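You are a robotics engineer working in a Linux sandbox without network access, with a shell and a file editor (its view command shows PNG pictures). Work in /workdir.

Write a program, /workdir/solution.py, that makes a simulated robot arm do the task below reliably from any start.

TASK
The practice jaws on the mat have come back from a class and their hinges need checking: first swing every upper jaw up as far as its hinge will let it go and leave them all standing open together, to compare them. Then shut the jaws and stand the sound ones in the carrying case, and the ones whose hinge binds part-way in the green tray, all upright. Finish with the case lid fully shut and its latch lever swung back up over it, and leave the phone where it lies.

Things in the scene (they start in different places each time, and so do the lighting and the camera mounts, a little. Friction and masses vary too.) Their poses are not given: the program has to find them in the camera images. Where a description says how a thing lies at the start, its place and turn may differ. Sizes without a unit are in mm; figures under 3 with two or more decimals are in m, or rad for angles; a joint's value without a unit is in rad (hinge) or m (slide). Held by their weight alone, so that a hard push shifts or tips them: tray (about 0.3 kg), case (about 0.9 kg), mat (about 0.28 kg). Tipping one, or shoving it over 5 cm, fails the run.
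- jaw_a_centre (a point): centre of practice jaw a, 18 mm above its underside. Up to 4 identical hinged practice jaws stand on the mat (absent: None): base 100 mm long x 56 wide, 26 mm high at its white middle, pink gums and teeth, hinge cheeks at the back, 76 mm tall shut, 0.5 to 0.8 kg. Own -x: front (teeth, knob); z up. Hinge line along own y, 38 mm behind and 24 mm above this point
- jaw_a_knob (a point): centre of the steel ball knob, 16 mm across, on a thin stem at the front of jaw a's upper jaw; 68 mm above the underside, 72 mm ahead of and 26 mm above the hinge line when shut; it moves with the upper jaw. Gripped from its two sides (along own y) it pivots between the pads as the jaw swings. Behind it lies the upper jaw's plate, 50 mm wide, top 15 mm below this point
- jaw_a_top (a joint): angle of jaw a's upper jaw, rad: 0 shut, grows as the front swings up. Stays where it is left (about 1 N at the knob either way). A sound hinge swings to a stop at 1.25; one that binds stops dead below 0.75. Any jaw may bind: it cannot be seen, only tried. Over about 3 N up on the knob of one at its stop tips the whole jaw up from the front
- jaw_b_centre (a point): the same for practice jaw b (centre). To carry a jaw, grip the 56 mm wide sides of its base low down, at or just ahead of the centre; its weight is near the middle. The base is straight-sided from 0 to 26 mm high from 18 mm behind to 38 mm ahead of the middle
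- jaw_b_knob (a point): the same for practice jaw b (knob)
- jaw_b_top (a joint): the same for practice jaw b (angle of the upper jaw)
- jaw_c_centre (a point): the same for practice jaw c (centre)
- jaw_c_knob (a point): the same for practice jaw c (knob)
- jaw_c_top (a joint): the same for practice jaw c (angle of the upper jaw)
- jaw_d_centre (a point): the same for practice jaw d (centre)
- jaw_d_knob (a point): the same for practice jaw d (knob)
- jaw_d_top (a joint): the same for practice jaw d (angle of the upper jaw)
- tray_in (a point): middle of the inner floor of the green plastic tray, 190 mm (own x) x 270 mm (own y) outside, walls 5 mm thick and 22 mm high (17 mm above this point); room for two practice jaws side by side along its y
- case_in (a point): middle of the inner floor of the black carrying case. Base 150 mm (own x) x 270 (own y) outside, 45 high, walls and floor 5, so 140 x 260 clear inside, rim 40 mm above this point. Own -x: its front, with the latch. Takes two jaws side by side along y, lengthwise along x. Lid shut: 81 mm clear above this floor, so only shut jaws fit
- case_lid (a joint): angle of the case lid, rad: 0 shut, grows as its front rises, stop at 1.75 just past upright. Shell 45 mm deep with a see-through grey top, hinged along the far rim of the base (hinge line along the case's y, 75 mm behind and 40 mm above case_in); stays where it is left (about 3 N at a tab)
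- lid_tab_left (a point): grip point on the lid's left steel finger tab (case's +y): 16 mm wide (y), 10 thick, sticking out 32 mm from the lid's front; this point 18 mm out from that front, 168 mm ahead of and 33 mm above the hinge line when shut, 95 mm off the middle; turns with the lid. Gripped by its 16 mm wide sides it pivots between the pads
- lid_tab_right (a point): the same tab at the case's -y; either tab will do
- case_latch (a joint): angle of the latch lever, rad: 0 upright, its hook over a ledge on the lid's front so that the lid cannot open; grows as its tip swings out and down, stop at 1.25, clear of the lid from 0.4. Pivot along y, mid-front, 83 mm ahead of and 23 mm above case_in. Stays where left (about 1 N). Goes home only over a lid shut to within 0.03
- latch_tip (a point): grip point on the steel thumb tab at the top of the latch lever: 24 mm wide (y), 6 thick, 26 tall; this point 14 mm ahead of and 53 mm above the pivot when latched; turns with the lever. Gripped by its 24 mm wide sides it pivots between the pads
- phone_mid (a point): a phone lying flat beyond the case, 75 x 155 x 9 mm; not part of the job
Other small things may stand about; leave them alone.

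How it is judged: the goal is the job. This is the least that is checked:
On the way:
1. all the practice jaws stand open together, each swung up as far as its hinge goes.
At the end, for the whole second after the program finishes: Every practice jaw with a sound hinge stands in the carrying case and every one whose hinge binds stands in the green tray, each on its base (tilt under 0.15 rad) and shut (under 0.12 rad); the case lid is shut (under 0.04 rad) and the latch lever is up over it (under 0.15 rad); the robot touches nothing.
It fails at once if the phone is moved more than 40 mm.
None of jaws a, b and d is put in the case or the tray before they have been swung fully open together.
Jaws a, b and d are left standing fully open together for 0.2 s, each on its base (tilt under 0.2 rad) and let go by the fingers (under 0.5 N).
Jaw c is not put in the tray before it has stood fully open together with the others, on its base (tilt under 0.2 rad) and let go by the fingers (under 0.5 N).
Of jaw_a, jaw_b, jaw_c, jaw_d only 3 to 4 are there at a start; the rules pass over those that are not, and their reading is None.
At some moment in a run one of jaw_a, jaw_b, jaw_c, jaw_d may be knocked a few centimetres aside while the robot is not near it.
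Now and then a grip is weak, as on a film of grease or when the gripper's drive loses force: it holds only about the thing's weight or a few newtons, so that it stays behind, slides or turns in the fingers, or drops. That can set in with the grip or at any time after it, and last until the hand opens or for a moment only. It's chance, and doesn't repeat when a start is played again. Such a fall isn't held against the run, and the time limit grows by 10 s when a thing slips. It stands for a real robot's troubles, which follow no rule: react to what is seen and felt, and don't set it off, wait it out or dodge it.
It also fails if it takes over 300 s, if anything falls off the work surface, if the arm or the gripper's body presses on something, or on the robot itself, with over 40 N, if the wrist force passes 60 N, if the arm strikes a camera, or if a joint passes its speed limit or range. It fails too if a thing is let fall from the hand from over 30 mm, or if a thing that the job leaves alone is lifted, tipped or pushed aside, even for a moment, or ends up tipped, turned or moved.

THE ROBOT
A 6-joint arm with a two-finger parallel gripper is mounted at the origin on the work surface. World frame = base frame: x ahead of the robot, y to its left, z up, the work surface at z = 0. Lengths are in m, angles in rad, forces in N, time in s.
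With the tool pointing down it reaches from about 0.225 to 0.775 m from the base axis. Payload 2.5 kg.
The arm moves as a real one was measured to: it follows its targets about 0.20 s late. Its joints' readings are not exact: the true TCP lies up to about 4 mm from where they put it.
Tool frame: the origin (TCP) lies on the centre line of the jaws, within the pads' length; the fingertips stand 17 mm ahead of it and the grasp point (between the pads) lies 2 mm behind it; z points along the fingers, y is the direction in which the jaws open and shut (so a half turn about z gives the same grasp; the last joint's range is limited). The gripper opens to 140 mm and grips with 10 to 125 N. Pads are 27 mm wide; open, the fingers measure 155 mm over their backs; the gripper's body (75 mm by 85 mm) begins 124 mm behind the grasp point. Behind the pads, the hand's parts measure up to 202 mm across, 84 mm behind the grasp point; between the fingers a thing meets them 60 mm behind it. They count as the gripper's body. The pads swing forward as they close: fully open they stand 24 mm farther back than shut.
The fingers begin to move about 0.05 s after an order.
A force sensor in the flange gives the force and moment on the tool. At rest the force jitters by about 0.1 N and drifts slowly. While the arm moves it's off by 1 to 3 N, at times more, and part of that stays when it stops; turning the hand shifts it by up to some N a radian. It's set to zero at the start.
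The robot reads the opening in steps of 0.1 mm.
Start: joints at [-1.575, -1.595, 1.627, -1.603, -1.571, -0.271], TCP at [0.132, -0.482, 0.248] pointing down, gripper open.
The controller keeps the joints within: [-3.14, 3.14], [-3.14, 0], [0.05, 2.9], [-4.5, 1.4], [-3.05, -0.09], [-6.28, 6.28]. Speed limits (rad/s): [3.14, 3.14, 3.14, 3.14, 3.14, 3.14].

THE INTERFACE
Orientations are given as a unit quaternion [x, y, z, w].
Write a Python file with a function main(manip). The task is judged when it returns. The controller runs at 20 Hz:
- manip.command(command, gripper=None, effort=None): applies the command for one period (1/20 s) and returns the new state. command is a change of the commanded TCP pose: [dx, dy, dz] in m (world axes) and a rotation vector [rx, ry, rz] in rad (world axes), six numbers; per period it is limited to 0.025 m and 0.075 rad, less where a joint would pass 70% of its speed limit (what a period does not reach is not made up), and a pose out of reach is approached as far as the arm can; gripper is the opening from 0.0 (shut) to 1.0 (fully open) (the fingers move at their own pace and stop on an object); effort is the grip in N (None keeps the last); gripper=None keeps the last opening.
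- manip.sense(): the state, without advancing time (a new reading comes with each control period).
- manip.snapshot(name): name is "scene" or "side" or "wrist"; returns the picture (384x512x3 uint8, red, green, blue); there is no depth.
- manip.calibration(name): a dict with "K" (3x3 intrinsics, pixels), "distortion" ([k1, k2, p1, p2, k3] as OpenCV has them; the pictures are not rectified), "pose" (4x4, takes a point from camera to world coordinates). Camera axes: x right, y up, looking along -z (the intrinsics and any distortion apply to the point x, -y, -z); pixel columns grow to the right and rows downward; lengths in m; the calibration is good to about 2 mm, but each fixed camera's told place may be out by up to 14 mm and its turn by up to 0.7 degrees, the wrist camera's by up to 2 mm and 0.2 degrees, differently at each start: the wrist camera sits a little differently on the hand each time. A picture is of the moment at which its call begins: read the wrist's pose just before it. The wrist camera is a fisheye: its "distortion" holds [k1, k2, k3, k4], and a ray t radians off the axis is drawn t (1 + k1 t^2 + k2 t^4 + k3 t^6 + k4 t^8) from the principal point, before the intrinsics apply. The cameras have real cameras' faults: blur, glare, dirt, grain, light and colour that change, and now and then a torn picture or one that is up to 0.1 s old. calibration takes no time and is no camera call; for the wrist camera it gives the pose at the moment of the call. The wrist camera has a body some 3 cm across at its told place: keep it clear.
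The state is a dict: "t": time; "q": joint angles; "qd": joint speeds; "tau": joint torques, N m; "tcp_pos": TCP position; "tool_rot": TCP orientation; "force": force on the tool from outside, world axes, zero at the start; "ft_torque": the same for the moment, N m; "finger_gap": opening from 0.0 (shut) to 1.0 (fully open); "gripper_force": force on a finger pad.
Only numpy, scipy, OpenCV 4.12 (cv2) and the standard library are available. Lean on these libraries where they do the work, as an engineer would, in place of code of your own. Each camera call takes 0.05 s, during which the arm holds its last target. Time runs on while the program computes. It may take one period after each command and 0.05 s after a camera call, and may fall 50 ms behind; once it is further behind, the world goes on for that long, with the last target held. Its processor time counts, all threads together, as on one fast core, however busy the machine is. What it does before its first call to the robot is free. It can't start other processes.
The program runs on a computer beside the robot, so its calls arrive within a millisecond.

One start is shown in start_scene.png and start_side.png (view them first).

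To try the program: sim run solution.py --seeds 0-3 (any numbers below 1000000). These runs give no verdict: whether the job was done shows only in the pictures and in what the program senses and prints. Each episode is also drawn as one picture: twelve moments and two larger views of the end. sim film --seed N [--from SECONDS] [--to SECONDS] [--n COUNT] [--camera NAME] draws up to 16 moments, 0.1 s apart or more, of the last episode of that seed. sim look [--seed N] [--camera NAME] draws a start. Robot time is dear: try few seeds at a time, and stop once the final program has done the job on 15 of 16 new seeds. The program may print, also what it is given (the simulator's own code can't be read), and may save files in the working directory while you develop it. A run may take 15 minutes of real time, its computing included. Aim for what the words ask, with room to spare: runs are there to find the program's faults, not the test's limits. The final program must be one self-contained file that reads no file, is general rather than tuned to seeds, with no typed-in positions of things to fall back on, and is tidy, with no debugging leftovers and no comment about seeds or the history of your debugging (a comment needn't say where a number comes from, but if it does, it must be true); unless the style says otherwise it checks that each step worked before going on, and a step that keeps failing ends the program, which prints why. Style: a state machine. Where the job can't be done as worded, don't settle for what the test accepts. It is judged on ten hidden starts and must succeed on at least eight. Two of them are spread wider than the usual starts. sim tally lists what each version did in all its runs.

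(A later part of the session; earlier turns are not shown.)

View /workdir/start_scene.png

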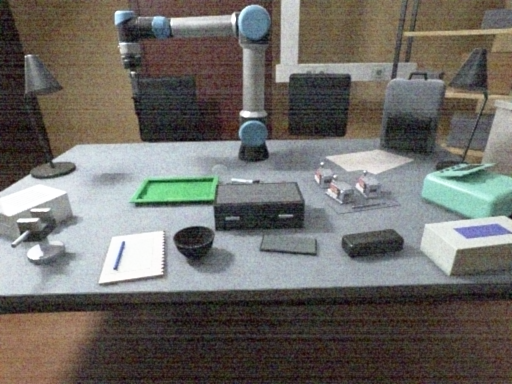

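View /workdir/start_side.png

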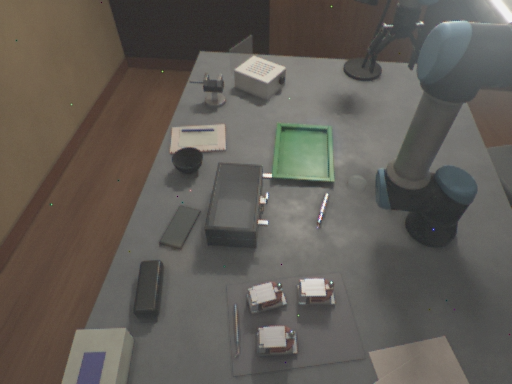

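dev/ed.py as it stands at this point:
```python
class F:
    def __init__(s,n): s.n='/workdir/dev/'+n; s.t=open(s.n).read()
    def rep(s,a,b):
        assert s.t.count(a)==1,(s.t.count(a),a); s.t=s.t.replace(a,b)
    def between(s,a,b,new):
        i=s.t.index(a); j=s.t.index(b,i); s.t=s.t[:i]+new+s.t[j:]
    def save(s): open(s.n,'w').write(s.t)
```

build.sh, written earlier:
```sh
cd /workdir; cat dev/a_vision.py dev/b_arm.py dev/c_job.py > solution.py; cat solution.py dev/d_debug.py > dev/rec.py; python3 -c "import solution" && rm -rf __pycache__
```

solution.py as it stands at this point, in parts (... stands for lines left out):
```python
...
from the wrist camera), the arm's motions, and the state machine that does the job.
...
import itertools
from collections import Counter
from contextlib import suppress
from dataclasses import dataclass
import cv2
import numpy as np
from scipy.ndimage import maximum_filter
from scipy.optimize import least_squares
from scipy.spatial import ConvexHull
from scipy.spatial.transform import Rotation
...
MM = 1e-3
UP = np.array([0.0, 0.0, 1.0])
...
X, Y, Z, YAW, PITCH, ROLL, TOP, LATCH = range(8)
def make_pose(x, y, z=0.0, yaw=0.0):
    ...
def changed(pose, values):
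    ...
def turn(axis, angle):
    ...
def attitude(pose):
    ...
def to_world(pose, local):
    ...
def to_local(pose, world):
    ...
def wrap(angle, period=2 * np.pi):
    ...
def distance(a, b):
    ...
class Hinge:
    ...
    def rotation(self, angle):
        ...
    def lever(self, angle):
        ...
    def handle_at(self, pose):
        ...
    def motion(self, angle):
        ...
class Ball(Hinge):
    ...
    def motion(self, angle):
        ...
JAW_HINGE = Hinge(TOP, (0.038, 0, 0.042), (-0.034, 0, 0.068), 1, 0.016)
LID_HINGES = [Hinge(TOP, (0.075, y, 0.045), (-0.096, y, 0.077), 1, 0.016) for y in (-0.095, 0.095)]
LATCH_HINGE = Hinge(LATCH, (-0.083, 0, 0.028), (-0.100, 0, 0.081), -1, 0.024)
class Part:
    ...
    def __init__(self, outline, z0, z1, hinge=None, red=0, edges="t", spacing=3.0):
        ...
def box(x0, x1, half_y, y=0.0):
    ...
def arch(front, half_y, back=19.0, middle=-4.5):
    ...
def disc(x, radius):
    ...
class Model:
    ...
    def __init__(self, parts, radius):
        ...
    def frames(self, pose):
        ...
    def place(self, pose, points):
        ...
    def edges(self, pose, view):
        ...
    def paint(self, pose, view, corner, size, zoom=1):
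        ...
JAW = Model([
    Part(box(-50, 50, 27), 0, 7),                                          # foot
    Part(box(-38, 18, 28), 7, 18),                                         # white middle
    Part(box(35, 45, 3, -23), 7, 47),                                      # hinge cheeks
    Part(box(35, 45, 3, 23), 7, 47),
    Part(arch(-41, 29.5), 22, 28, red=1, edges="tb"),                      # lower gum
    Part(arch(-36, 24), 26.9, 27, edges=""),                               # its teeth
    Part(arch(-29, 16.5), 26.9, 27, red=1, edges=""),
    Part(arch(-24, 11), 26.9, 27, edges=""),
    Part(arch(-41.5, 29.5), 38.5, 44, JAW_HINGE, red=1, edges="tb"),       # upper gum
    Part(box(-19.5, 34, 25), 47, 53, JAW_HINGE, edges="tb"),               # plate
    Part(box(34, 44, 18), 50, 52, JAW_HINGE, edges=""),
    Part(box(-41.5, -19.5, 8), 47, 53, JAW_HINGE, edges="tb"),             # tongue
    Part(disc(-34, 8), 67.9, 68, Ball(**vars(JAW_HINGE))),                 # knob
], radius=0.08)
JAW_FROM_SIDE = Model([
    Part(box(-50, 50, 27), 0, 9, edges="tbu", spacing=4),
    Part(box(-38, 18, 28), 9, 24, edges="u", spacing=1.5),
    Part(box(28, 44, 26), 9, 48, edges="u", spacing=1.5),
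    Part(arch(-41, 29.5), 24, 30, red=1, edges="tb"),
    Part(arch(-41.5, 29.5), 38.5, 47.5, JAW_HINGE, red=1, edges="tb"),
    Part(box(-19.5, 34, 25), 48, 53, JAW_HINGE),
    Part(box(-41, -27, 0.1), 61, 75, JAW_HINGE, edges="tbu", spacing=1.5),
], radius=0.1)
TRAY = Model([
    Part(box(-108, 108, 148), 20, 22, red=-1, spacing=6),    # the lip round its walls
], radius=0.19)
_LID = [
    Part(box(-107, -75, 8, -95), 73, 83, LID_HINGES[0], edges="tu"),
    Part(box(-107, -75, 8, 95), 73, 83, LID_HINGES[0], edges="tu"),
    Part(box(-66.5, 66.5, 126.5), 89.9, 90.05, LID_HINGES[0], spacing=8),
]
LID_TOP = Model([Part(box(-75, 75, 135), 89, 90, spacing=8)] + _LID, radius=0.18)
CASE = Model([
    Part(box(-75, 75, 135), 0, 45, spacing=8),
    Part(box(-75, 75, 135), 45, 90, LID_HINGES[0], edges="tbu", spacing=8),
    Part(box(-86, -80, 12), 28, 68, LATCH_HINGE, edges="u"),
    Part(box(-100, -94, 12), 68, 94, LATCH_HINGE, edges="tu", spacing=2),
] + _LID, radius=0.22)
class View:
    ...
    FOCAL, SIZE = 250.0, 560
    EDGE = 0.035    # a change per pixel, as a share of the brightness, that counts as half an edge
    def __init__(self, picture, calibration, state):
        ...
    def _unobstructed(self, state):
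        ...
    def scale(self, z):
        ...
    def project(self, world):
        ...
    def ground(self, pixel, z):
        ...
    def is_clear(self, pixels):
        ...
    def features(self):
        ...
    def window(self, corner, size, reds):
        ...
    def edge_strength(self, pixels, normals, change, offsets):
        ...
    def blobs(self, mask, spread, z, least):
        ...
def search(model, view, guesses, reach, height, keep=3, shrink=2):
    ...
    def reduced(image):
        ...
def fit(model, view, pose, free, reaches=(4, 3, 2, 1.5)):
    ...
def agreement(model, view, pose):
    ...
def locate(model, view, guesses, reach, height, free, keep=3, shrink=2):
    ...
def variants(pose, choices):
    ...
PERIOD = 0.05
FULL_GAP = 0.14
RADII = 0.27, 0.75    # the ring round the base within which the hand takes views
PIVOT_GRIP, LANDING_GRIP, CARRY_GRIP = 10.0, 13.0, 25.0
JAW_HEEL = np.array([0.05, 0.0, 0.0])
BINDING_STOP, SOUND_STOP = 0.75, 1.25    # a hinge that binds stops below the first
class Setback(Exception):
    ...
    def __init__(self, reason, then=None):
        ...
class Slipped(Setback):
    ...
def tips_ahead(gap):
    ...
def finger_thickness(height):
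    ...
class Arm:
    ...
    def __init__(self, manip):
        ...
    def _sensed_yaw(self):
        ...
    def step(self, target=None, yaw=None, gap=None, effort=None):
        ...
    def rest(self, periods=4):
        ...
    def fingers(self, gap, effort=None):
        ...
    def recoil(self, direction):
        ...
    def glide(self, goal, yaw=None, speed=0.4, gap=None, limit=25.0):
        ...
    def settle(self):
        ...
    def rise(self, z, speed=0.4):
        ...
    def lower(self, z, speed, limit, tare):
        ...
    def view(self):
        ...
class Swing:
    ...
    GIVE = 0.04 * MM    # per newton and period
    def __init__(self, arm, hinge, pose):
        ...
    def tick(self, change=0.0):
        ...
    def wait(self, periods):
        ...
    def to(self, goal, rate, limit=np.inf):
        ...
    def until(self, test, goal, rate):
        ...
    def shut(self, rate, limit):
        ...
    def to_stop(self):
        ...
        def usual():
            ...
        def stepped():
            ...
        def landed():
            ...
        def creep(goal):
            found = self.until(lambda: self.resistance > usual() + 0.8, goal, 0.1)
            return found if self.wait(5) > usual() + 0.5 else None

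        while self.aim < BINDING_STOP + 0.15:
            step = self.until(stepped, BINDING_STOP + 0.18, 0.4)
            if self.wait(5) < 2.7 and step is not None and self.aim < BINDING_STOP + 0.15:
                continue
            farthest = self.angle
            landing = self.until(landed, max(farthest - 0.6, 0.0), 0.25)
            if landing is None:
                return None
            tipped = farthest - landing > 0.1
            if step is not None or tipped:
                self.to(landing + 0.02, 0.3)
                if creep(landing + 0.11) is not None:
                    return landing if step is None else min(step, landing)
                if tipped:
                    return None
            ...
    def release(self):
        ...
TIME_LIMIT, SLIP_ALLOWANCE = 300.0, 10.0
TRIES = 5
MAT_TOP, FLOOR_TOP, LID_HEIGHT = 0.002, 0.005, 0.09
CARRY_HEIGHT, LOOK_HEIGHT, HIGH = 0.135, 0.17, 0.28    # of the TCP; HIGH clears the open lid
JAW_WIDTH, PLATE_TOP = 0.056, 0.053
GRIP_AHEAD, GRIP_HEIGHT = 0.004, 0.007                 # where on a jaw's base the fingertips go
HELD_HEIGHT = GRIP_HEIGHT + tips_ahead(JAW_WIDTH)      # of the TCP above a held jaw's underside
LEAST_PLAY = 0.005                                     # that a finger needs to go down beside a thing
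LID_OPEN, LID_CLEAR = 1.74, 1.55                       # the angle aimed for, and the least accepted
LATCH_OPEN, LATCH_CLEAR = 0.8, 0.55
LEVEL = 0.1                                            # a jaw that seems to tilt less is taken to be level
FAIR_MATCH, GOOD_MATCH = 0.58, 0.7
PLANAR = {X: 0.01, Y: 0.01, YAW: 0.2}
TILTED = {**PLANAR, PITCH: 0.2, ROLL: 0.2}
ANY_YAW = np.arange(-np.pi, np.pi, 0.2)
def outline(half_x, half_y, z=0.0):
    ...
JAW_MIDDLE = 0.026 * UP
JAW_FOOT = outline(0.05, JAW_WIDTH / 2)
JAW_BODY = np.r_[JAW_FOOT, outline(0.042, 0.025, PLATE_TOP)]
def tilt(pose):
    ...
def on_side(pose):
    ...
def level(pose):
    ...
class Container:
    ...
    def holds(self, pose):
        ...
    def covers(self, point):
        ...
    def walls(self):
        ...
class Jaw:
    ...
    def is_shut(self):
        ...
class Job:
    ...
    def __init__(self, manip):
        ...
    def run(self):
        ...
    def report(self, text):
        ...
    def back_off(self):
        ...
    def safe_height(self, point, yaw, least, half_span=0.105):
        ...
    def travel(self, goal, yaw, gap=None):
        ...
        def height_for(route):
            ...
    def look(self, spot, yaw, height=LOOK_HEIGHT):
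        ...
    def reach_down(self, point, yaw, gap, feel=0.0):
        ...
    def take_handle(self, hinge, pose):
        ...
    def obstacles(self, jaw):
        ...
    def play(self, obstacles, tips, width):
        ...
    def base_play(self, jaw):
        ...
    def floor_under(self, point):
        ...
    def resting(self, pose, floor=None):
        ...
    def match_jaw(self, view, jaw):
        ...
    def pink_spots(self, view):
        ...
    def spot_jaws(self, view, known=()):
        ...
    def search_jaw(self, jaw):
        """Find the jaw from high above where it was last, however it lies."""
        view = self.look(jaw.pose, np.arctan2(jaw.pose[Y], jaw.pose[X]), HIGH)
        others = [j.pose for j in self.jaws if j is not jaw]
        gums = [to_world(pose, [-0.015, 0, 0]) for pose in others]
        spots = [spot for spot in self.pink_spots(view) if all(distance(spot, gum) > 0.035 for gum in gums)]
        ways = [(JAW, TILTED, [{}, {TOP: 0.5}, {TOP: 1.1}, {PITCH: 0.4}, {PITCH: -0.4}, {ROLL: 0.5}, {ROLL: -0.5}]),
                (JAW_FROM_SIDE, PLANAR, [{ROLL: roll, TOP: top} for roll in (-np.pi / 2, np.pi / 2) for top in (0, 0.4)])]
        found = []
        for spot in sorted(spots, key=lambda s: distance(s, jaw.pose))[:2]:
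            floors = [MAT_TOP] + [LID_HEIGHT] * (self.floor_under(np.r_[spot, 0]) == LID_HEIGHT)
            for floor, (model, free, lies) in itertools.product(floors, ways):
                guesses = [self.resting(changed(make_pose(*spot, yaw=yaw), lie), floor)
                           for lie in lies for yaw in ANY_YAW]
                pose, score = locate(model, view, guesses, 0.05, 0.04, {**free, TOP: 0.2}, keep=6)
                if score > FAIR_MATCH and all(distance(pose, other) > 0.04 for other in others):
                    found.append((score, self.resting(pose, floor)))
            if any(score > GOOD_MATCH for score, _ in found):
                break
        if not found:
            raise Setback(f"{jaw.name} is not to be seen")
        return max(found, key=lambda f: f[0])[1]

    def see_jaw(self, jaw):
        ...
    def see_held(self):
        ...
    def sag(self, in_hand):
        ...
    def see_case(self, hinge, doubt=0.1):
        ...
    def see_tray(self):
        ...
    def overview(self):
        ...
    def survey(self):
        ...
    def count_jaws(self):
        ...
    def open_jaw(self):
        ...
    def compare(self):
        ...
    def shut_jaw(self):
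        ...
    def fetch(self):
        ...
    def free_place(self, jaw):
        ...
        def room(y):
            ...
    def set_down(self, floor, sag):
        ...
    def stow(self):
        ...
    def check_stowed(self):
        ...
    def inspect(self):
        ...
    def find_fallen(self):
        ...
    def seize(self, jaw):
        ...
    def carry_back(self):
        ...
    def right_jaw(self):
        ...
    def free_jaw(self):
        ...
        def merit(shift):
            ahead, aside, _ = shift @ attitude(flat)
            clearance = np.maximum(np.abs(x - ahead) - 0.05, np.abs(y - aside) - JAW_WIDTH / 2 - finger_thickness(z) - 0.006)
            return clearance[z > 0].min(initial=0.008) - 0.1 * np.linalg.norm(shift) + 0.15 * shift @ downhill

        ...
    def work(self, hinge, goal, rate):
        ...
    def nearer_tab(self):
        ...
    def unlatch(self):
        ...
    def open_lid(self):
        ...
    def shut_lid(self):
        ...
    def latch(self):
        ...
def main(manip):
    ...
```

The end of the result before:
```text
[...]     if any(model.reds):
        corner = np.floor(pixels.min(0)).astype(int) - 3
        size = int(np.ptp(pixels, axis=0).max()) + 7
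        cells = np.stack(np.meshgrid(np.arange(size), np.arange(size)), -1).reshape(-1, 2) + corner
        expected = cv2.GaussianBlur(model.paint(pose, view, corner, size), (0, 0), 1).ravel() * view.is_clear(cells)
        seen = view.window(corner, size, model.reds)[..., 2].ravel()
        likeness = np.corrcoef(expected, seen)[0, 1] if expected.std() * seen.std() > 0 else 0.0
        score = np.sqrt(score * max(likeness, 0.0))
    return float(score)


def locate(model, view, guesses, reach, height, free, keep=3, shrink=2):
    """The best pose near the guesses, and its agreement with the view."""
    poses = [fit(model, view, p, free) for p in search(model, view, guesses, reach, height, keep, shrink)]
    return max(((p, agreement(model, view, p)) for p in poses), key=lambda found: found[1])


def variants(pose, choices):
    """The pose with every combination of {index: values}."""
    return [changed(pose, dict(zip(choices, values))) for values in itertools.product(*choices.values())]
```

```bash
cd /workdir && sed -n 312,405p dev/c_job.py; awk 'length>118{print FILENAME": "FNR": "length}' dev/[abc]_*.py; python -m pyflakes solution.py 2>&1 | head
```

```text
        """The pose of the jaw in the fingers, or None if it is not made out."""
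        arm = self.arm
        guesses = []
        for pitch, slid in itertools.product((0.0, -0.3, 0.3, -0.6, 0.6), (0.0, 0.015)):
            pose = changed(make_pose(*(arm.position - slid * UP), arm.yaw), {PITCH: pitch})
            pose[:3] = to_world(pose, [GRIP_AHEAD, 0, -HELD_HEIGHT])
            guesses.append(pose)
        pose, score = locate(JAW, arm.view(), guesses, 0.015, 0.045, {**PLANAR, Z: 0.01, YAW: 0.02, PITCH: 0.1})
        return pose if score > FAIR_MATCH else None

    def sag(self, in_hand):
        """How much lower than it should the lowest point of the held jaw hangs."""
        return max(self.arm.position[Z] - HELD_HEIGHT - to_world(in_hand, JAW_FOOT)[:, Z].min(), 0.0)

    def see_case(self, hinge, doubt=0.1):
        """Measure the case and the angle of one of its hinges, which is in doubt by up to so much."""
        case = self.case.pose
        if hinge is LATCH_HINGE:
            ahead, height = 0.13, LOOK_HEIGHT
        else:
            ahead, height = (-0.02, HIGH) if case[TOP] + doubt > 0.3 else (0.03, 0.2)
        view = self.look(to_world(case, [-ahead, 0, 0]), case[YAW], height)
        angles = case[hinge.index] + np.arange(-doubt, doubt + 0.01, 0.025)
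        guesses = variants(case, {hinge.index: np.unique(angles.clip(0, 1.75))})
        guesses = sorted(guesses, key=lambda pose: -agreement(CASE, view, pose))[:3]
        case, score = locate(CASE, view, guesses, 0.02, 0.06, {**PLANAR, hinge.index: 0.1})
        if score < 0.5:
            raise Setback("the case is not where it was")
        self.case.pose = changed(case, {hinge.index: max(case[hinge.index], 0.0)})
        return self.case.pose[hinge.index]

    def see_tray(self):
        tray = self.tray.pose
        view = self.look(to_world(tray, [0.02, 0, 0]), tray[YAW], HIGH)
        guesses = variants(tray, {YAW: tray[YAW] + np.arange(-0.24, 0.25, 0.08)})
        pose, score = locate(TRAY, view, guesses, 0.05, 0.022, PLANAR, shrink=3)
        if score < FAIR_MATCH:
            raise Setback("the tray is not where it was")
        self.tray.pose = pose

    def overview(self):
        """A view of all the jaws at once, and the way they face."""
        poses = np.array([jaw.pose for jaw in self.jaws])
        yaw = np.angle(np.exp(1j * poses[:, YAW]).sum())
        return self.look(poses[:, :3].mean(0) + turn(Z, yaw) @ [0.01, 0, 0], yaw, HIGH - 0.04), yaw

    # States: finding things

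    def survey(self):
        """Sweep the camera over the table in front of the robot; find the case, tray and jaws."""
        cases, trays, jaws = [], [], []
        for bearing in (-0.7, 0.0, 0.7):
            view = self.look(0.56 * np.array([np.cos(bearing), np.sin(bearing)]), bearing / 2, HIGH)
            for spot in view.blobs(view.green > 0.08, 0.05, 0.01, 0.5)[:2]:
                guesses = variants(make_pose(*spot), {YAW: np.arange(-np.pi / 2, np.pi / 2, 0.08)})
                trays.append(locate(TRAY, view, guesses, 0.08, 0.022, PLANAR, shrink=3))
            if bearing >= 0 and not any(score > GOOD_MATCH for _, score in cases):
                guesses = variants(make_pose(*view.eye[:2]), {YAW: np.arange(-np.pi, np.pi, 0.07)})
                cases.append(locate(LID_TOP, view, guesses, 0.25, LID_HEIGHT, PLANAR, shrink=3))
            jaws += self.spot_jaws(view, jaws)
        for container, found in ((self.case, cases), (self.tray, trays)):
            pose, score = max(found, key=lambda f: f[1], default=(None, 0.0))
            if score < FAIR_MATCH:
                raise Setback(f"the {container.name} was not found")
            container.pose = pose
        if not jaws:
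            raise Setback("no jaw was found")
        self.jaws = [Jaw("", pose) for pose in jaws]
        return self.count_jaws

    def count_jaws(self):
        """List the jaws, hindmost first: in that order no open jaw is in the way of the next knob."""
        view, yaw = self.overview()
        poses = self.spot_jaws(view)
        if len(poses) < 4:
            poses += [j.pose for j in self.jaws if all(distance(j.pose, p) > 0.065 for p in poses)]
        if not 3 <= len(poses) <= 4:
            raise Setback(f"{len(poses)} jaws were found, not 3 or 4", then=self.survey)
        poses.sort(key=lambda pose: -pose[:3] @ turn(Z, yaw)[:, X])
        self.jaws = [Jaw(f"jaw {i + 1}", self.resting(pose)) for i, pose in enumerate(poses)]
        self.report(f"found the case, the tray and {len(poses)} jaws")
        return self.open_jaw

    # States: the hinges

    def open_jaw(self):
        """Swing the next upper jaw up to its stop, and tell from the angle whether its hinge binds."""
        jaw = self.jaw = next((j for j in self.jaws if j.opened is None), None)
        if jaw is None:
            return self.compare
        pose = self.see_jaw(jaw)
        swing = self.take_handle(JAW_HINGE, changed(pose, {TOP: 0.0}) if jaw.is_shut() else pose)
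        try:
            if swing.aim > 0.2:    # it may be at its stop already: take a run-up
dev/c_job.py: 279: 122
dev/c_job.py: 647: 125
```

```bash
cd /workdir && python - <<'E'
import sys; sys.path.insert(0,'dev')
from ed import F
f=F('b_arm.py')
f.rep("self.resistance > usual() + 0.8, goal, 0.1)","self.resistance > usual() + 0.7, goal, 0.1)")
f.rep("if self.wait(5) < 2.7 and","if self.wait(5) < 2.5 and")
f.rep("""            tipped = farthest - landing > 0.1
            if step is not None or tipped:
""","""            tipped = farthest - landing
            if tipped > (0.1 if step is None else 0.035):
""")
f.rep("""                if tipped:
                    return None""","""                if tipped > 0.1:
                    return None""")
f.save()
f=F('c_job.py')
f.rep("""        ways = [(JAW, TILTED, [{}, {TOP: 0.5}, {TOP: 1.1}, {PITCH: 0.4}, {PITCH: -0.4}, {ROLL: 0.5}, {ROLL: -0.5}]),
                (JAW_FROM_SIDE, PLANAR, [{ROLL: roll, TOP: top} for roll in (-np.pi / 2, np.pi / 2) for top in (0, 0.4)])]
""","""        standing = [{}, {TOP: 0.5}, {TOP: 1.1}, {PITCH: 0.4}, {PITCH: -0.4}, {ROLL: 0.5}, {ROLL: -0.5}]
        lying = [{ROLL: roll, TOP: top} for roll in (-np.pi / 2, np.pi / 2) for top in (0, 0.4)]
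        ways = [(JAW, TILTED, standing), (JAW_FROM_SIDE, PLANAR, lying)]
""")
f.rep("""            clearance = np.maximum(np.abs(x - ahead) - 0.05, np.abs(y - aside) - JAW_WIDTH / 2 - finger_thickness(z) - 0.006)
""","""            beside = np.abs(y - aside) - JAW_WIDTH / 2 - finger_thickness(z) - 0.006
            clearance = np.maximum(np.abs(x - ahead) - 0.05, beside)
""")
f.save()
E
sh dev/build.sh; python - <<'E'
import ast,re,collections
src=open('/workdir/solution.py').read()
t=ast.parse(src)
names=collections.Counter(re.findall(r'[A-Za-z_]\w*',src))
for n in ast.walk(t):
    if isinstance(n,(ast.FunctionDef,ast.ClassDef)) and names[n.name]<2: print('unused',n.name)
    if isinstance(n,ast.Name) and isinstance(n.ctx,ast.Store) and names[n.id]<2: print('unused',n.id)
    if isinstance(n,ast.Attribute) and isinstance(n.ctx,ast.Store) and names[n.attr]<2: print('unused',n.attr)
E
md5sum solution.py; sim run solution.py --seeds 100-103
```

```text
unused main
97926a379a3b7e0bc2353218b443f2d0  solution.py
seed 100: ran (191.83 s, 5.73 s of it while the program computed)
  peaks (forces smoothed over 0.04 s; joint_speed as a share of its limit): {'wrist_N': 25.77, 'joint_speed': 0.5}
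  printed:
      12.3 s  found the case, the tray and 4 jaws
      23.2 s  jaw 1 stops at 1.24 rad: for the case
      32.8 s  jaw 2 stops at 0.62 rad: for the tray
      42.4 s  jaw 3 stops at 0.44 rad: for the tray
      52.8 s  jaw 4 stops at 1.25 rad: for the case
      54.3 s  all the jaws stand open together
      62.8 s  jaw 4 is shut
      70.1 s  jaw 3 is shut
      77.6 s  jaw 2 is shut
      85.8 s  jaw 1 is shut
     100.6 s  jaw 3 stands in the tray
     117.9 s  jaw 2 stands in the tray
     134.8 s  the case is open
     149.7 s  jaw 1 stands in the case
     164.8 s  jaw 4 stands in the case
     187.3 s  the case is shut and latched
     190.3 s  done
seed 101: ran (166.14 s, 5.89 s of it while the program computed)
  peaks (forces smoothed over 0.04 s; joint_speed as a share of its limit): {'wrist_N': 29.65, 'joint_speed': 0.5}
  printed:
       9.9 s  found the case, the tray and 3 jaws
      19.8 s  jaw 1 stops at 0.44 rad: for the tray
      29.5 s  jaw 2 stops at 0.62 rad: for the tray
      39.9 s  jaw 3 stops at 1.25 rad: for the case
      43.8 s  jaw 2 has been disturbed
      52.2 s  jaw 2 stops at 0.61 rad: for the tray
      53.6 s  all the jaws stand open together
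      62.1 s  jaw 3 is shut
      69.6 s  jaw 2 is shut
      76.8 s  jaw 1 is shut
      91.3 s  jaw 2 stands in the tray
     108.4 s  jaw 1 stands in the tray
     125.6 s  the case is open
     140.6 s  jaw 3 stands in the case
     161.6 s  the case is shut and latched
     164.6 s  done
seed 102: ran (155.5 s, 5.45 s of it while the program computed)
  peaks (forces smoothed over 0.04 s; joint_speed as a share of its limit): {'wrist_N': 26.62, 'joint_speed': 0.5}
  printed:
      12.5 s  found the case, the tray and 3 jaws
      23.1 s  jaw 1 stops at 1.24 rad: for the case
      33.6 s  jaw 2 stops at 1.25 rad: for the case
      42.9 s  jaw 3 stops at 0.40 rad: for the tray
      44.4 s  all the jaws stand open together
      52.1 s  jaw 3 is shut
      60.3 s  jaw 2 is shut
      68.4 s  jaw 1 is shut
      82.8 s  jaw 3 stands in the tray
     100.4 s  the case is open
     115.2 s  jaw 1 stands in the case
     129.6 s  jaw 2 stands in the case
     151.8 s  the case is shut and latched
     153.9 s  done
seed 103: ran (169.52 s, 5.28 s of it while the program computed)
  peaks (forces smoothed over 0.04 s; joint_speed as a share of its limit): {'wrist_N': 27.86, 'joint_speed': 0.5}
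  printed:
       9.8 s  found the case, the tray and 3 jaws
      19.6 s  jaw 1 stops at 0.62 rad: for the tray
      29.1 s  jaw 2 stops at 0.43 rad: for the tray
      39.4 s  jaw 3 stops at 1.24 rad: for the case
      43.2 s  jaw 2 has been disturbed
      51.8 s  jaw 2 stops at 0.43 rad: for the tray
      53.2 s  all the jaws stand open together
      61.7 s  jaw 3 is shut
      69.1 s  jaw 2 is shut
      76.6 s  jaw 1 is shut
      92.3 s  jaw 2 stands in the tray
     109.4 s  jaw 1 stands in the tray
     126.8 s  the case is open
     143.3 s  jaw 3 stands in the case
     164.6 s  the case is shut and latched
     167.9 s  done
seed 100 drawn, picture: /workdir/pics/film_36_100.png
seed 101 drawn, picture: /workdir/pics/film_36_101.png
seed 102 drawn, picture: /workdir/pics/film_36_102.png
seed 103 drawn, picture: /workdir/pics/film_36_103.png
4 run
```

View /workdir/pics/film_36_100.png

View /workdir/pics/film_36_101.png

View /workdir/pics/film_36_102.png

View /workdir/pics/film_36_103.png

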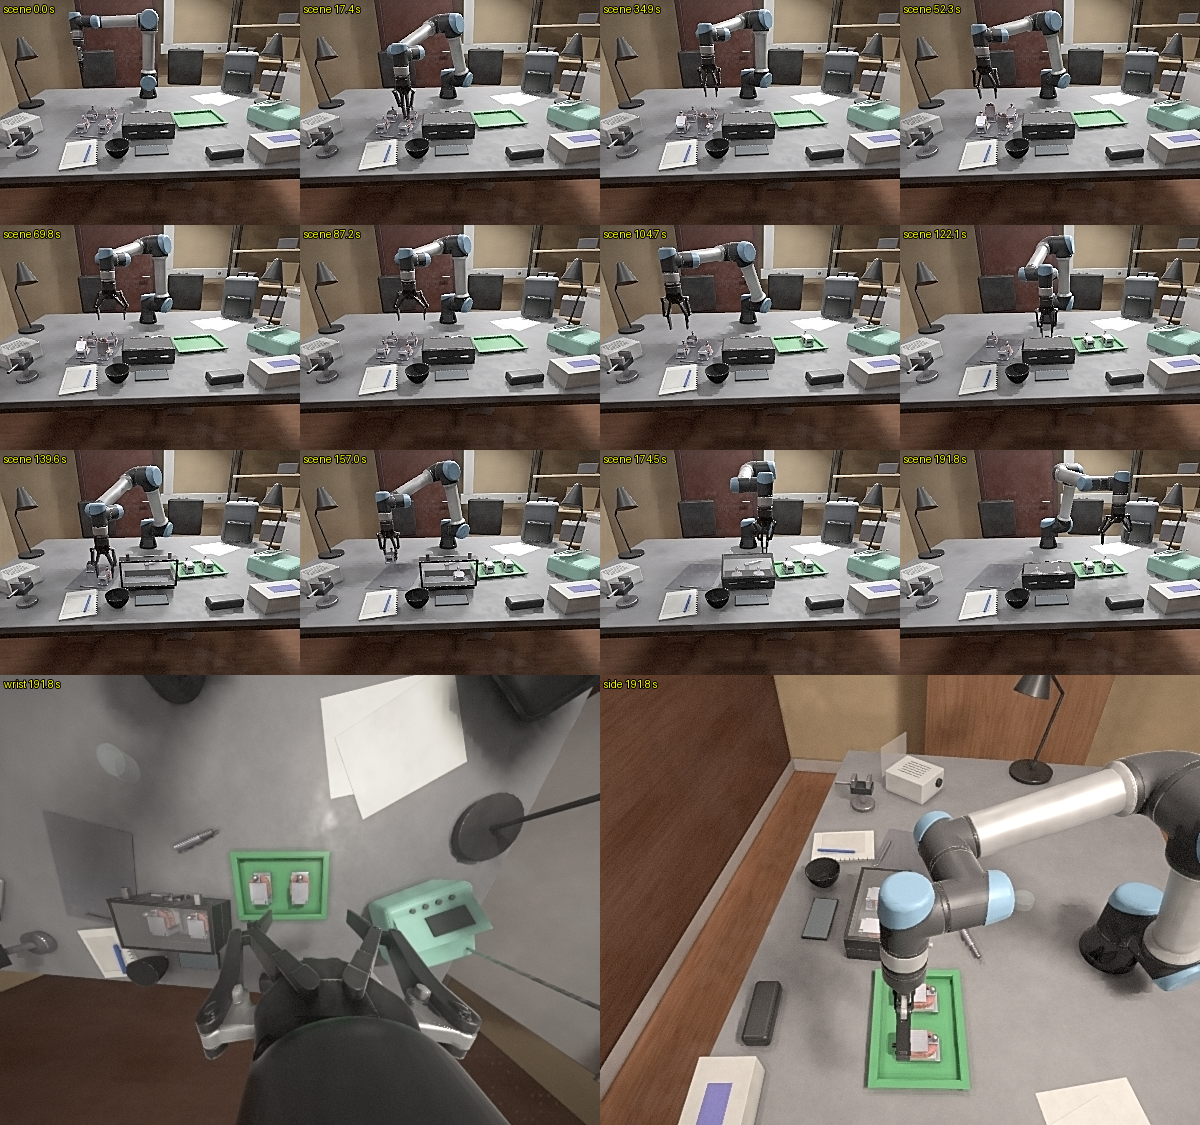

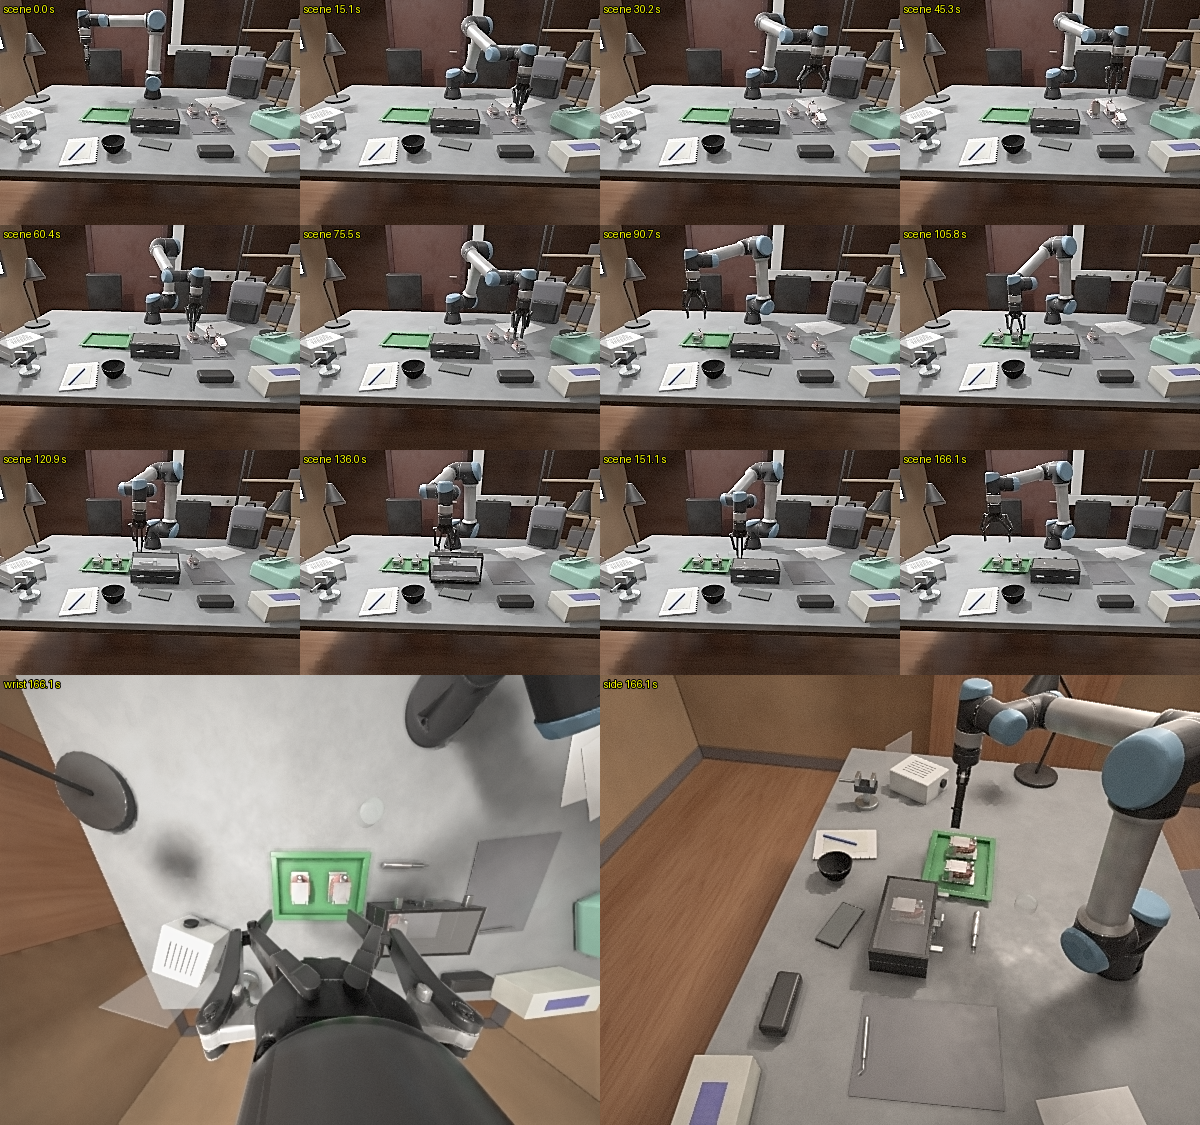

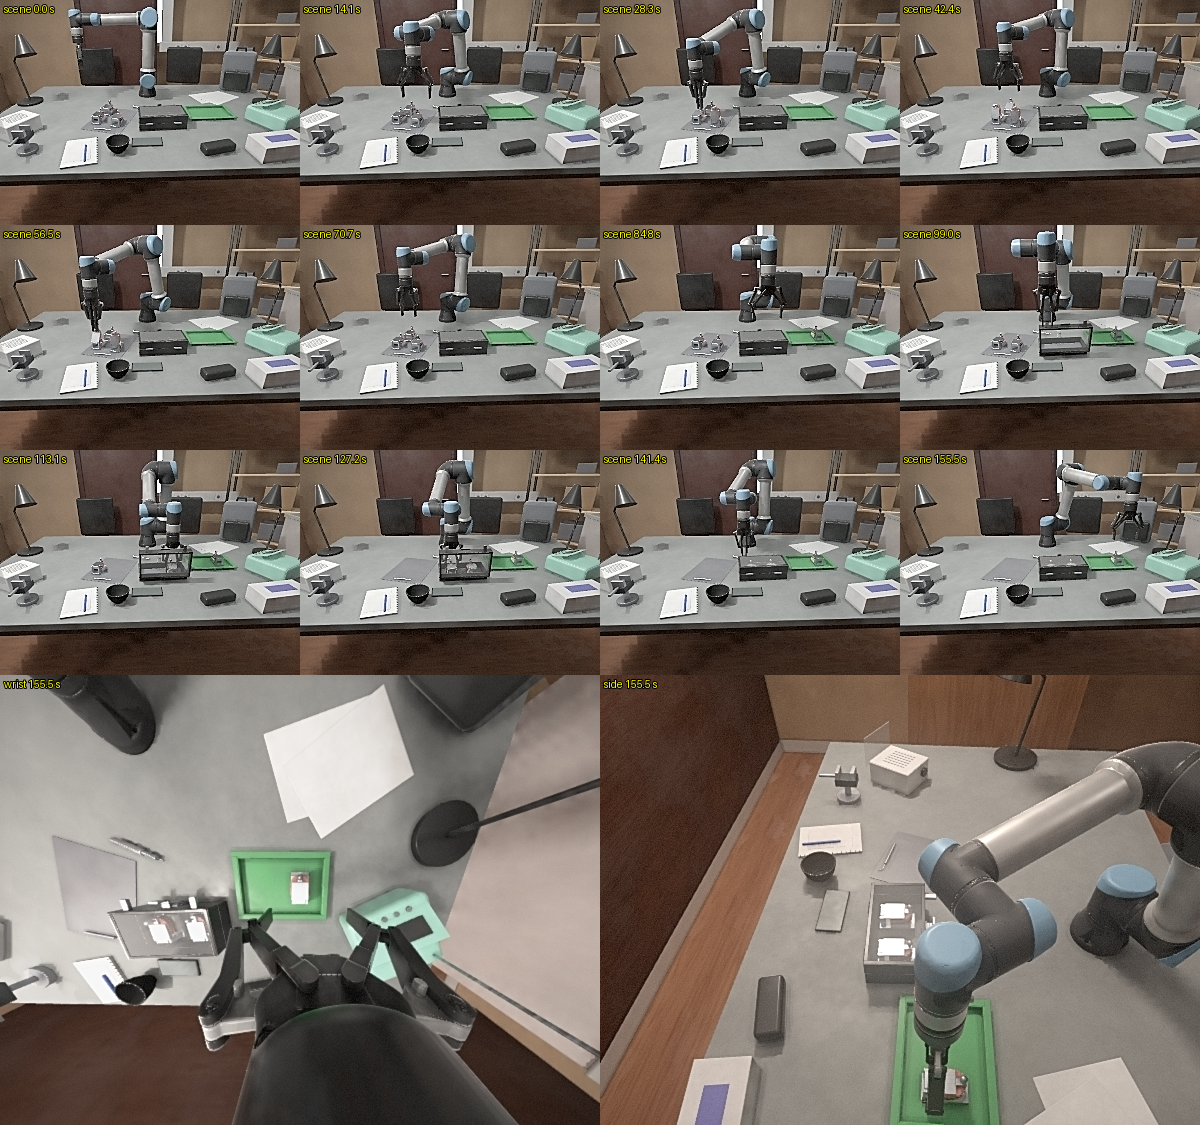

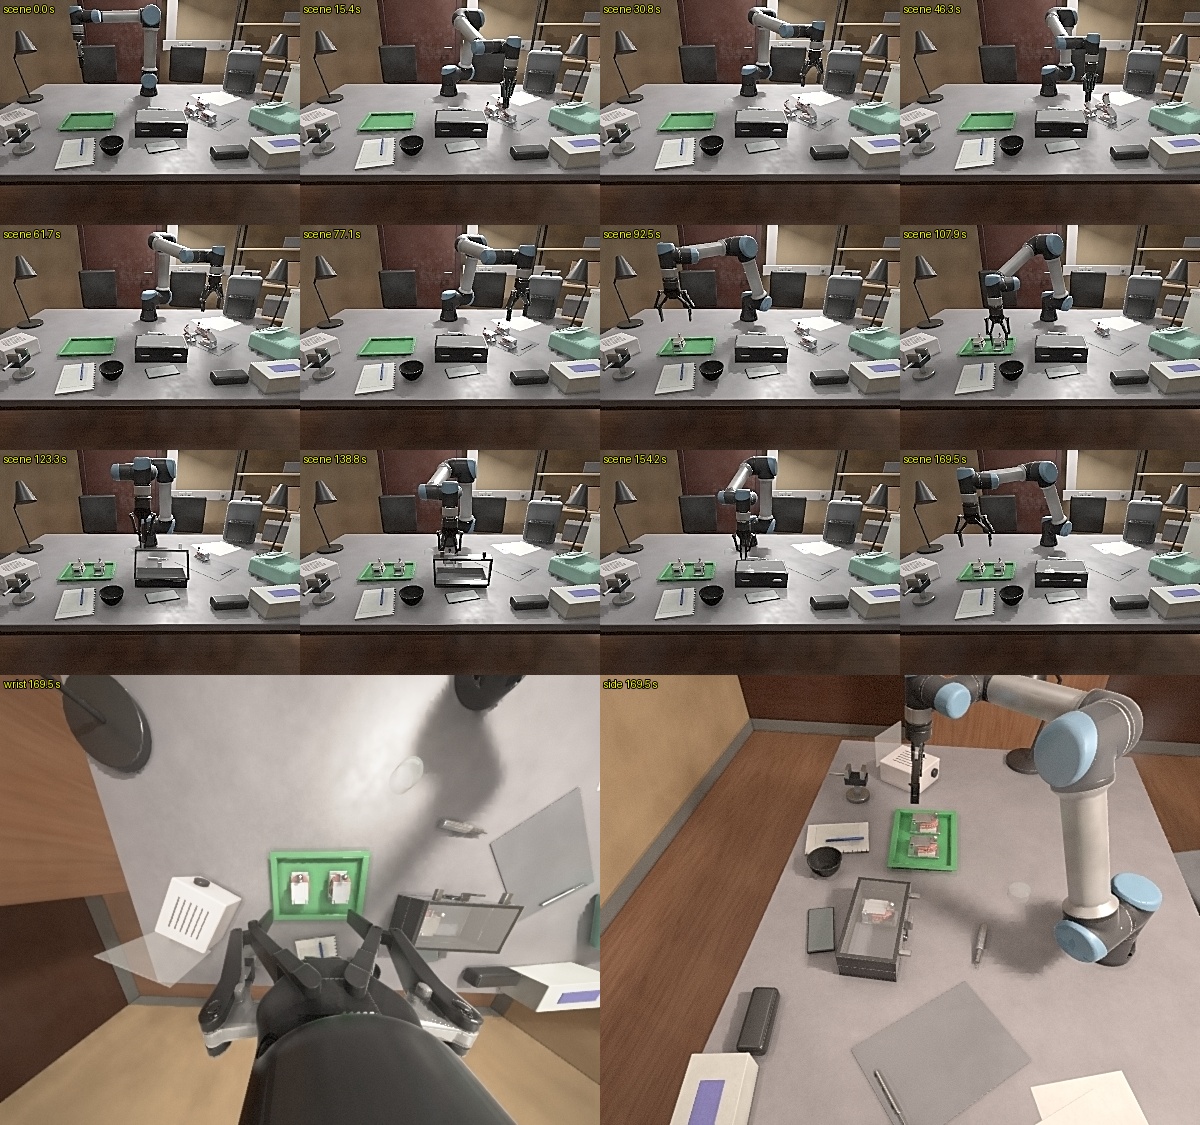

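```bash
cd /workdir && (cat dev/rec.py; echo "Job.fetch=lambda s:None") > dev/open.py; sim run dev/open.py --seeds 102; cat dev/ticks.py; cat dev/d_debug.py
```

```text
seed 102: ran (69.89 s, 3.79 s of it while the program computed)
  peaks (forces smoothed over 0.04 s; joint_speed as a share of its limit): {'wrist_N': 15.38, 'joint_speed': 0.5}
  printed:
      12.2 s  found the case, the tray and 3 jaws
      22.9 s  jaw 1 stops at 1.24 rad: for the case
      33.3 s  jaw 2 stops at 1.25 rad: for the case
      42.7 s  jaw 3 stops at 0.42 rad: for the tray
      44.1 s  all the jaws stand open together
      52.0 s  jaw 3 is shut
      60.2 s  jaw 2 is shut
      68.3 s  jaw 1 is shut
      68.3 s  done
    /workdir/data/r_41badd.pkl
seed 102 drawn, picture: /workdir/pics/film_37_102.png
1 run
from vis import *
import itertools
R=pickle.load(open(sys.argv[1],'rb'));ims=[]
for k,g in itertools.groupby(R['ticks'],key=lambda t:t[1]):
    g=np.array(list(g));ims.append(plot([g[:,4],g[:,2]*5,g[:,3]*5],w=480,h=300,ylim=(-10,10),title=f't={g[0,0]:.1f} n={len(g)}'))
cv2.imwrite('/tmp/a.png',grid(ims,4))
S=R['steps'];t=np.array([s[0] for s in S]);F=np.array([s[3] for s in S])
d=np.linalg.norm(F-np.array([np.median(F[max(0,i-60):i+1],0) for i in range(len(F))]),axis=1)
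last=-9
for i in np.where(d>14)[0]:
    if t[i]-last>1: print(round(t[i],1),d[i:i+8].round(0),S[i][2],round(S[i][4],4))
    last=t[i]


# ---- development recorder ----
import pickle as _pk, time as _tm, traceback as _tb, os as _os
_REC={'steps':[],'views':[],'fits':[],'ticks':[],'msgs':[]}
def _hook():
    st=Arm.step
    def step(self,*a,**k):
        try: st(self,*a,**k)
        finally: _REC['steps'].append((self.time,self.target.copy(),self.position,self.force,self.gap,self.state['gripper_force'],np.array(self.state['ft_torque'])))
    Arm.step=step
    vi=View.__init__
    def init(self,p,c,s):
        vi(self,p,c,s); self.id=len(_REC['views']); _REC['views'].append((p,c,s))
    View.__init__=init
    global locate
    lo=locate
    def loc(model,view,*a,**k):
        p,s=lo(model,view,*a,**k); _REC['fits'].append((view.id,[n for n in ('JAW','JAW_FROM_SIDE','TRAY','LID_TOP','CASE') if globals()[n] is model][0],p.copy(),s)); return p,s
    locate=loc
    tk=Swing.tick
    def tick(self,*a):
        _REC['ticks'].append((self.arm.time,round(float(self.tare[0]),5),self.aim,self.angle,self.resistance)); tk(self,*a)
    Swing.tick=tick
    rp=Job.report
    def report(self,t): _REC['msgs'].append((self.arm.time,t)); rp(self,t)
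    Job.report=report
_hook()
_main=main
def main(manip):
    try: _main(manip)
    except Exception: print(_tb.format_exc())
    finally:
        n=f'/workdir/data/r_{_os.urandom(3).hex()}.pkl'; _pk.dump(_REC,open(n,'wb')); print(n)
```

```bash
cd /workdir && python dev/ticks.py data/r_41badd.pkl; python - <<'E'
import pickle,numpy as np,itertools
R=pickle.load(open('/workdir/data/r_41badd.pkl','rb'))
for v,n,p,s in R['fits']:
    if n=='JAW' and R['views'][v][2]['t']>12: print(round(R['views'][v][2]['t'],1),p.round(3)[[0,1,3,6]],round(s,2))
for k,g in itertools.groupby(R['ticks'],key=lambda t:t[1]):
    g=np.array(list(g)); print(round(g[0,0],1),'start',g[0,3].round(3),'end',g[-1,3].round(3),'max',g[:,3].max().round(3), 'res',g[-3:,4].round(1))
E
```

View /tmp/a.png

```text
39.8 [14. 15. 14. 14. 14. 14. 14. 11.] [ 0.3817 -0.2535  0.1057] 0.0143
50.2 [17. 14.  8.  4.  1.  0.  0.  1.] [ 0.3581 -0.2472  0.0751] 0.0143
58.4 [14. 11.  6.  3.  2.  1.  1.  1.] [ 0.4641 -0.3003  0.076 ] 0.0143
66.5 [14. 13.  7.  4.  1.  1.  1.  1.] [ 0.5022 -0.1908  0.0761] 0.0143
12.2 [ 0.394 -0.258 -0.251  0.097] 0.77
12.2 [ 0.537 -0.197 -0.171  0.009] 0.78
12.2 [ 0.499 -0.31  -0.271  0.003] 0.71
13.9 [ 0.538 -0.197 -0.156  0.002] 0.77
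22.9 [ 0.537 -0.197 -0.155  1.241] 0.75
24.3 [ 0.498 -0.31  -0.279  0.013] 0.82
33.3 [ 0.497 -0.31  -0.277  1.246] 0.81
34.7 [ 0.394 -0.257 -0.24   0.047] 0.82
42.7 [ 0.392 -0.256 -0.235  0.419] 0.81
44.1 [ 0.536 -0.197 -0.163  1.243] 0.82
44.1 [ 0.498 -0.31  -0.273  1.244] 0.82
44.1 [ 0.392 -0.257 -0.249  0.479] 0.82
46.0 [ 0.392 -0.256 -0.237  0.413] 0.8
52.0 [ 0.393 -0.256 -0.235 -0.021] 0.82
53.3 [ 0.497 -0.31  -0.275  1.244] 0.81
60.2 [ 0.499 -0.31  -0.267 -0.029] 0.83
61.6 [ 0.536 -0.197 -0.153  1.245] 0.74
68.3 [ 0.538 -0.197 -0.16  -0.044] 0.77
16.9 start 0.0 end 1.26 max 1.26 res [3.6 3.8 3.9]
27.2 start 0.0 end 1.271 max 1.271 res [3.  3.2 3.1]
37.7 start 0.0 end 0.413 max 0.507 res [4.1 3.7 3.7]
48.6 start 0.413 end -0.041 max 0.413 res [ -7.6 -11.4 -14.9]
55.8 start 1.244 end -0.028 max 1.244 res [ -8.2 -11.1 -13.5]
63.9 start 1.245 end -0.029 max 1.245 res [ -9.  -11.2 -13.5]
```

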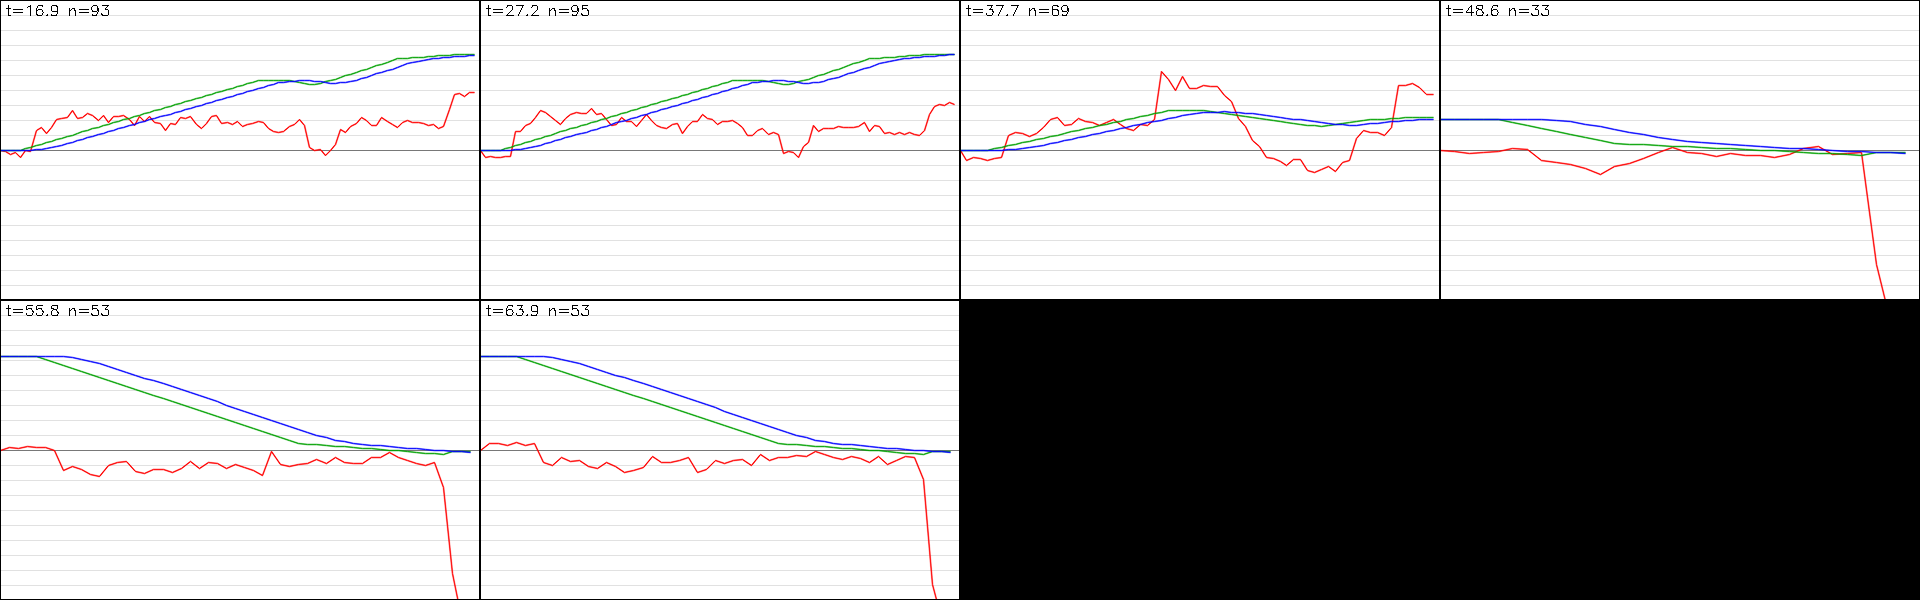

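```bash
cd /workdir && md5sum solution.py; sim run solution.py --seeds 104-107
```

```text
97926a379a3b7e0bc2353218b443f2d0  solution.py
seed 104: ran (194.35 s, 6.25 s of it while the program computed)
  peaks (forces smoothed over 0.04 s; joint_speed as a share of its limit): {'wrist_N': 25.6, 'joint_speed': 0.5}
  printed:
      11.7 s  found the case, the tray and 4 jaws
      22.9 s  jaw 1 stops at 1.24 rad: for the case
      32.5 s  jaw 2 stops at 0.64 rad: for the tray
      41.8 s  jaw 3 stops at 0.43 rad: for the tray
      53.0 s  jaw 4 stops at 1.24 rad: for the case
      54.4 s  all the jaws stand open together
      63.0 s  jaw 4 is shut
      70.4 s  jaw 3 is shut
      77.8 s  jaw 2 is shut
      86.0 s  jaw 1 is shut
     102.1 s  jaw 3 stands in the tray
     119.9 s  jaw 2 stands in the tray
     137.2 s  the case is open
     151.9 s  jaw 4 stands in the case
     167.2 s  jaw 1 stands in the case
     189.6 s  the case is shut and latched
     192.8 s  done
seed 105: ran (166.17 s, 5.17 s of it while the program computed)
  peaks (forces smoothed over 0.04 s; joint_speed as a share of its limit): {'wrist_N': 26.74, 'joint_speed': 0.5}
  printed:
      12.0 s  found the case, the tray and 3 jaws
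      21.8 s  jaw 1 stops at 0.61 rad: for the tray
      32.0 s  jaw 2 stops at 1.24 rad: for the case
      42.4 s  jaw 3 stops at 1.25 rad: for the case
      46.1 s  jaw 1 has been disturbed
      54.5 s  jaw 1 stops at 0.61 rad: for the tray
      55.7 s  all the jaws stand open together
      64.2 s  jaw 3 is shut
      72.5 s  jaw 2 is shut
      79.9 s  jaw 1 is shut
      94.4 s  jaw 1 stands in the tray
     111.8 s  the case is open
     127.0 s  jaw 2 stands in the case
     140.3 s  jaw 3 stands in the case
     162.6 s  the case is shut and latched
     164.6 s  done
seed 106: ran (202.74 s, 6.09 s of it while the program computed)
  peaks (forces smoothed over 0.04 s; joint_speed as a share of its limit): {'wrist_N': 25.2, 'joint_speed': 0.5}
  printed:
       9.5 s  found the case, the tray and 4 jaws
      20.2 s  jaw 1 stops at 1.24 rad: for the case
      29.6 s  jaw 2 stops at 0.62 rad: for the tray
      39.1 s  jaw 3 stops at 0.46 rad: for the tray
      49.3 s  jaw 4 stops at 1.24 rad: for the case
      53.2 s  jaw 2 has been disturbed
      61.7 s  jaw 2 stops at 0.63 rad: for the tray
      62.9 s  all the jaws stand open together
      71.4 s  jaw 4 is shut
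      78.7 s  jaw 3 is shut
      86.3 s  jaw 2 is shut
      94.4 s  jaw 1 is shut
     110.1 s  jaw 3 stands in the tray
     128.7 s  jaw 2 stands in the tray
     146.5 s  the case is open
     161.2 s  jaw 1 stands in the case
     175.1 s  jaw 4 stands in the case
     197.6 s  the case is shut and latched
     201.2 s  done
seed 107: ran (198.62 s, 5.67 s of it while the program computed)
  peaks (forces smoothed over 0.04 s; joint_speed as a share of its limit): {'wrist_N': 26.57, 'joint_speed': 0.5}
  printed:
      12.1 s  found the case, the tray and 4 jaws
      22.3 s  jaw 1 stops at 0.48 rad: for the tray
      32.9 s  jaw 2 stops at 1.25 rad: for the case
      43.1 s  jaw 3 stops at 1.24 rad: for the case
      52.7 s  jaw 4 stops at 0.64 rad: for the tray
      54.2 s  all the jaws stand open together
      62.9 s  jaw 4 is shut
      71.0 s  jaw 3 is shut
      79.1 s  jaw 2 is shut
      86.3 s  jaw 1 is shut
     102.6 s  jaw 4 stands in the tray
     121.1 s  jaw 1 stands in the tray
     138.2 s  the case is open
     154.7 s  jaw 3 stands in the case
     171.5 s  jaw 2 stands in the case
     194.1 s  the case is shut and latched
     197.0 s  done
seed 104 drawn, picture: /workdir/pics/film_41_104.png
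seed 105 drawn, picture: /workdir/pics/film_41_105.png
seed 106 drawn, picture: /workdir/pics/film_41_106.png
seed 107 drawn, picture: /workdir/pics/film_41_107.png
4 run
```

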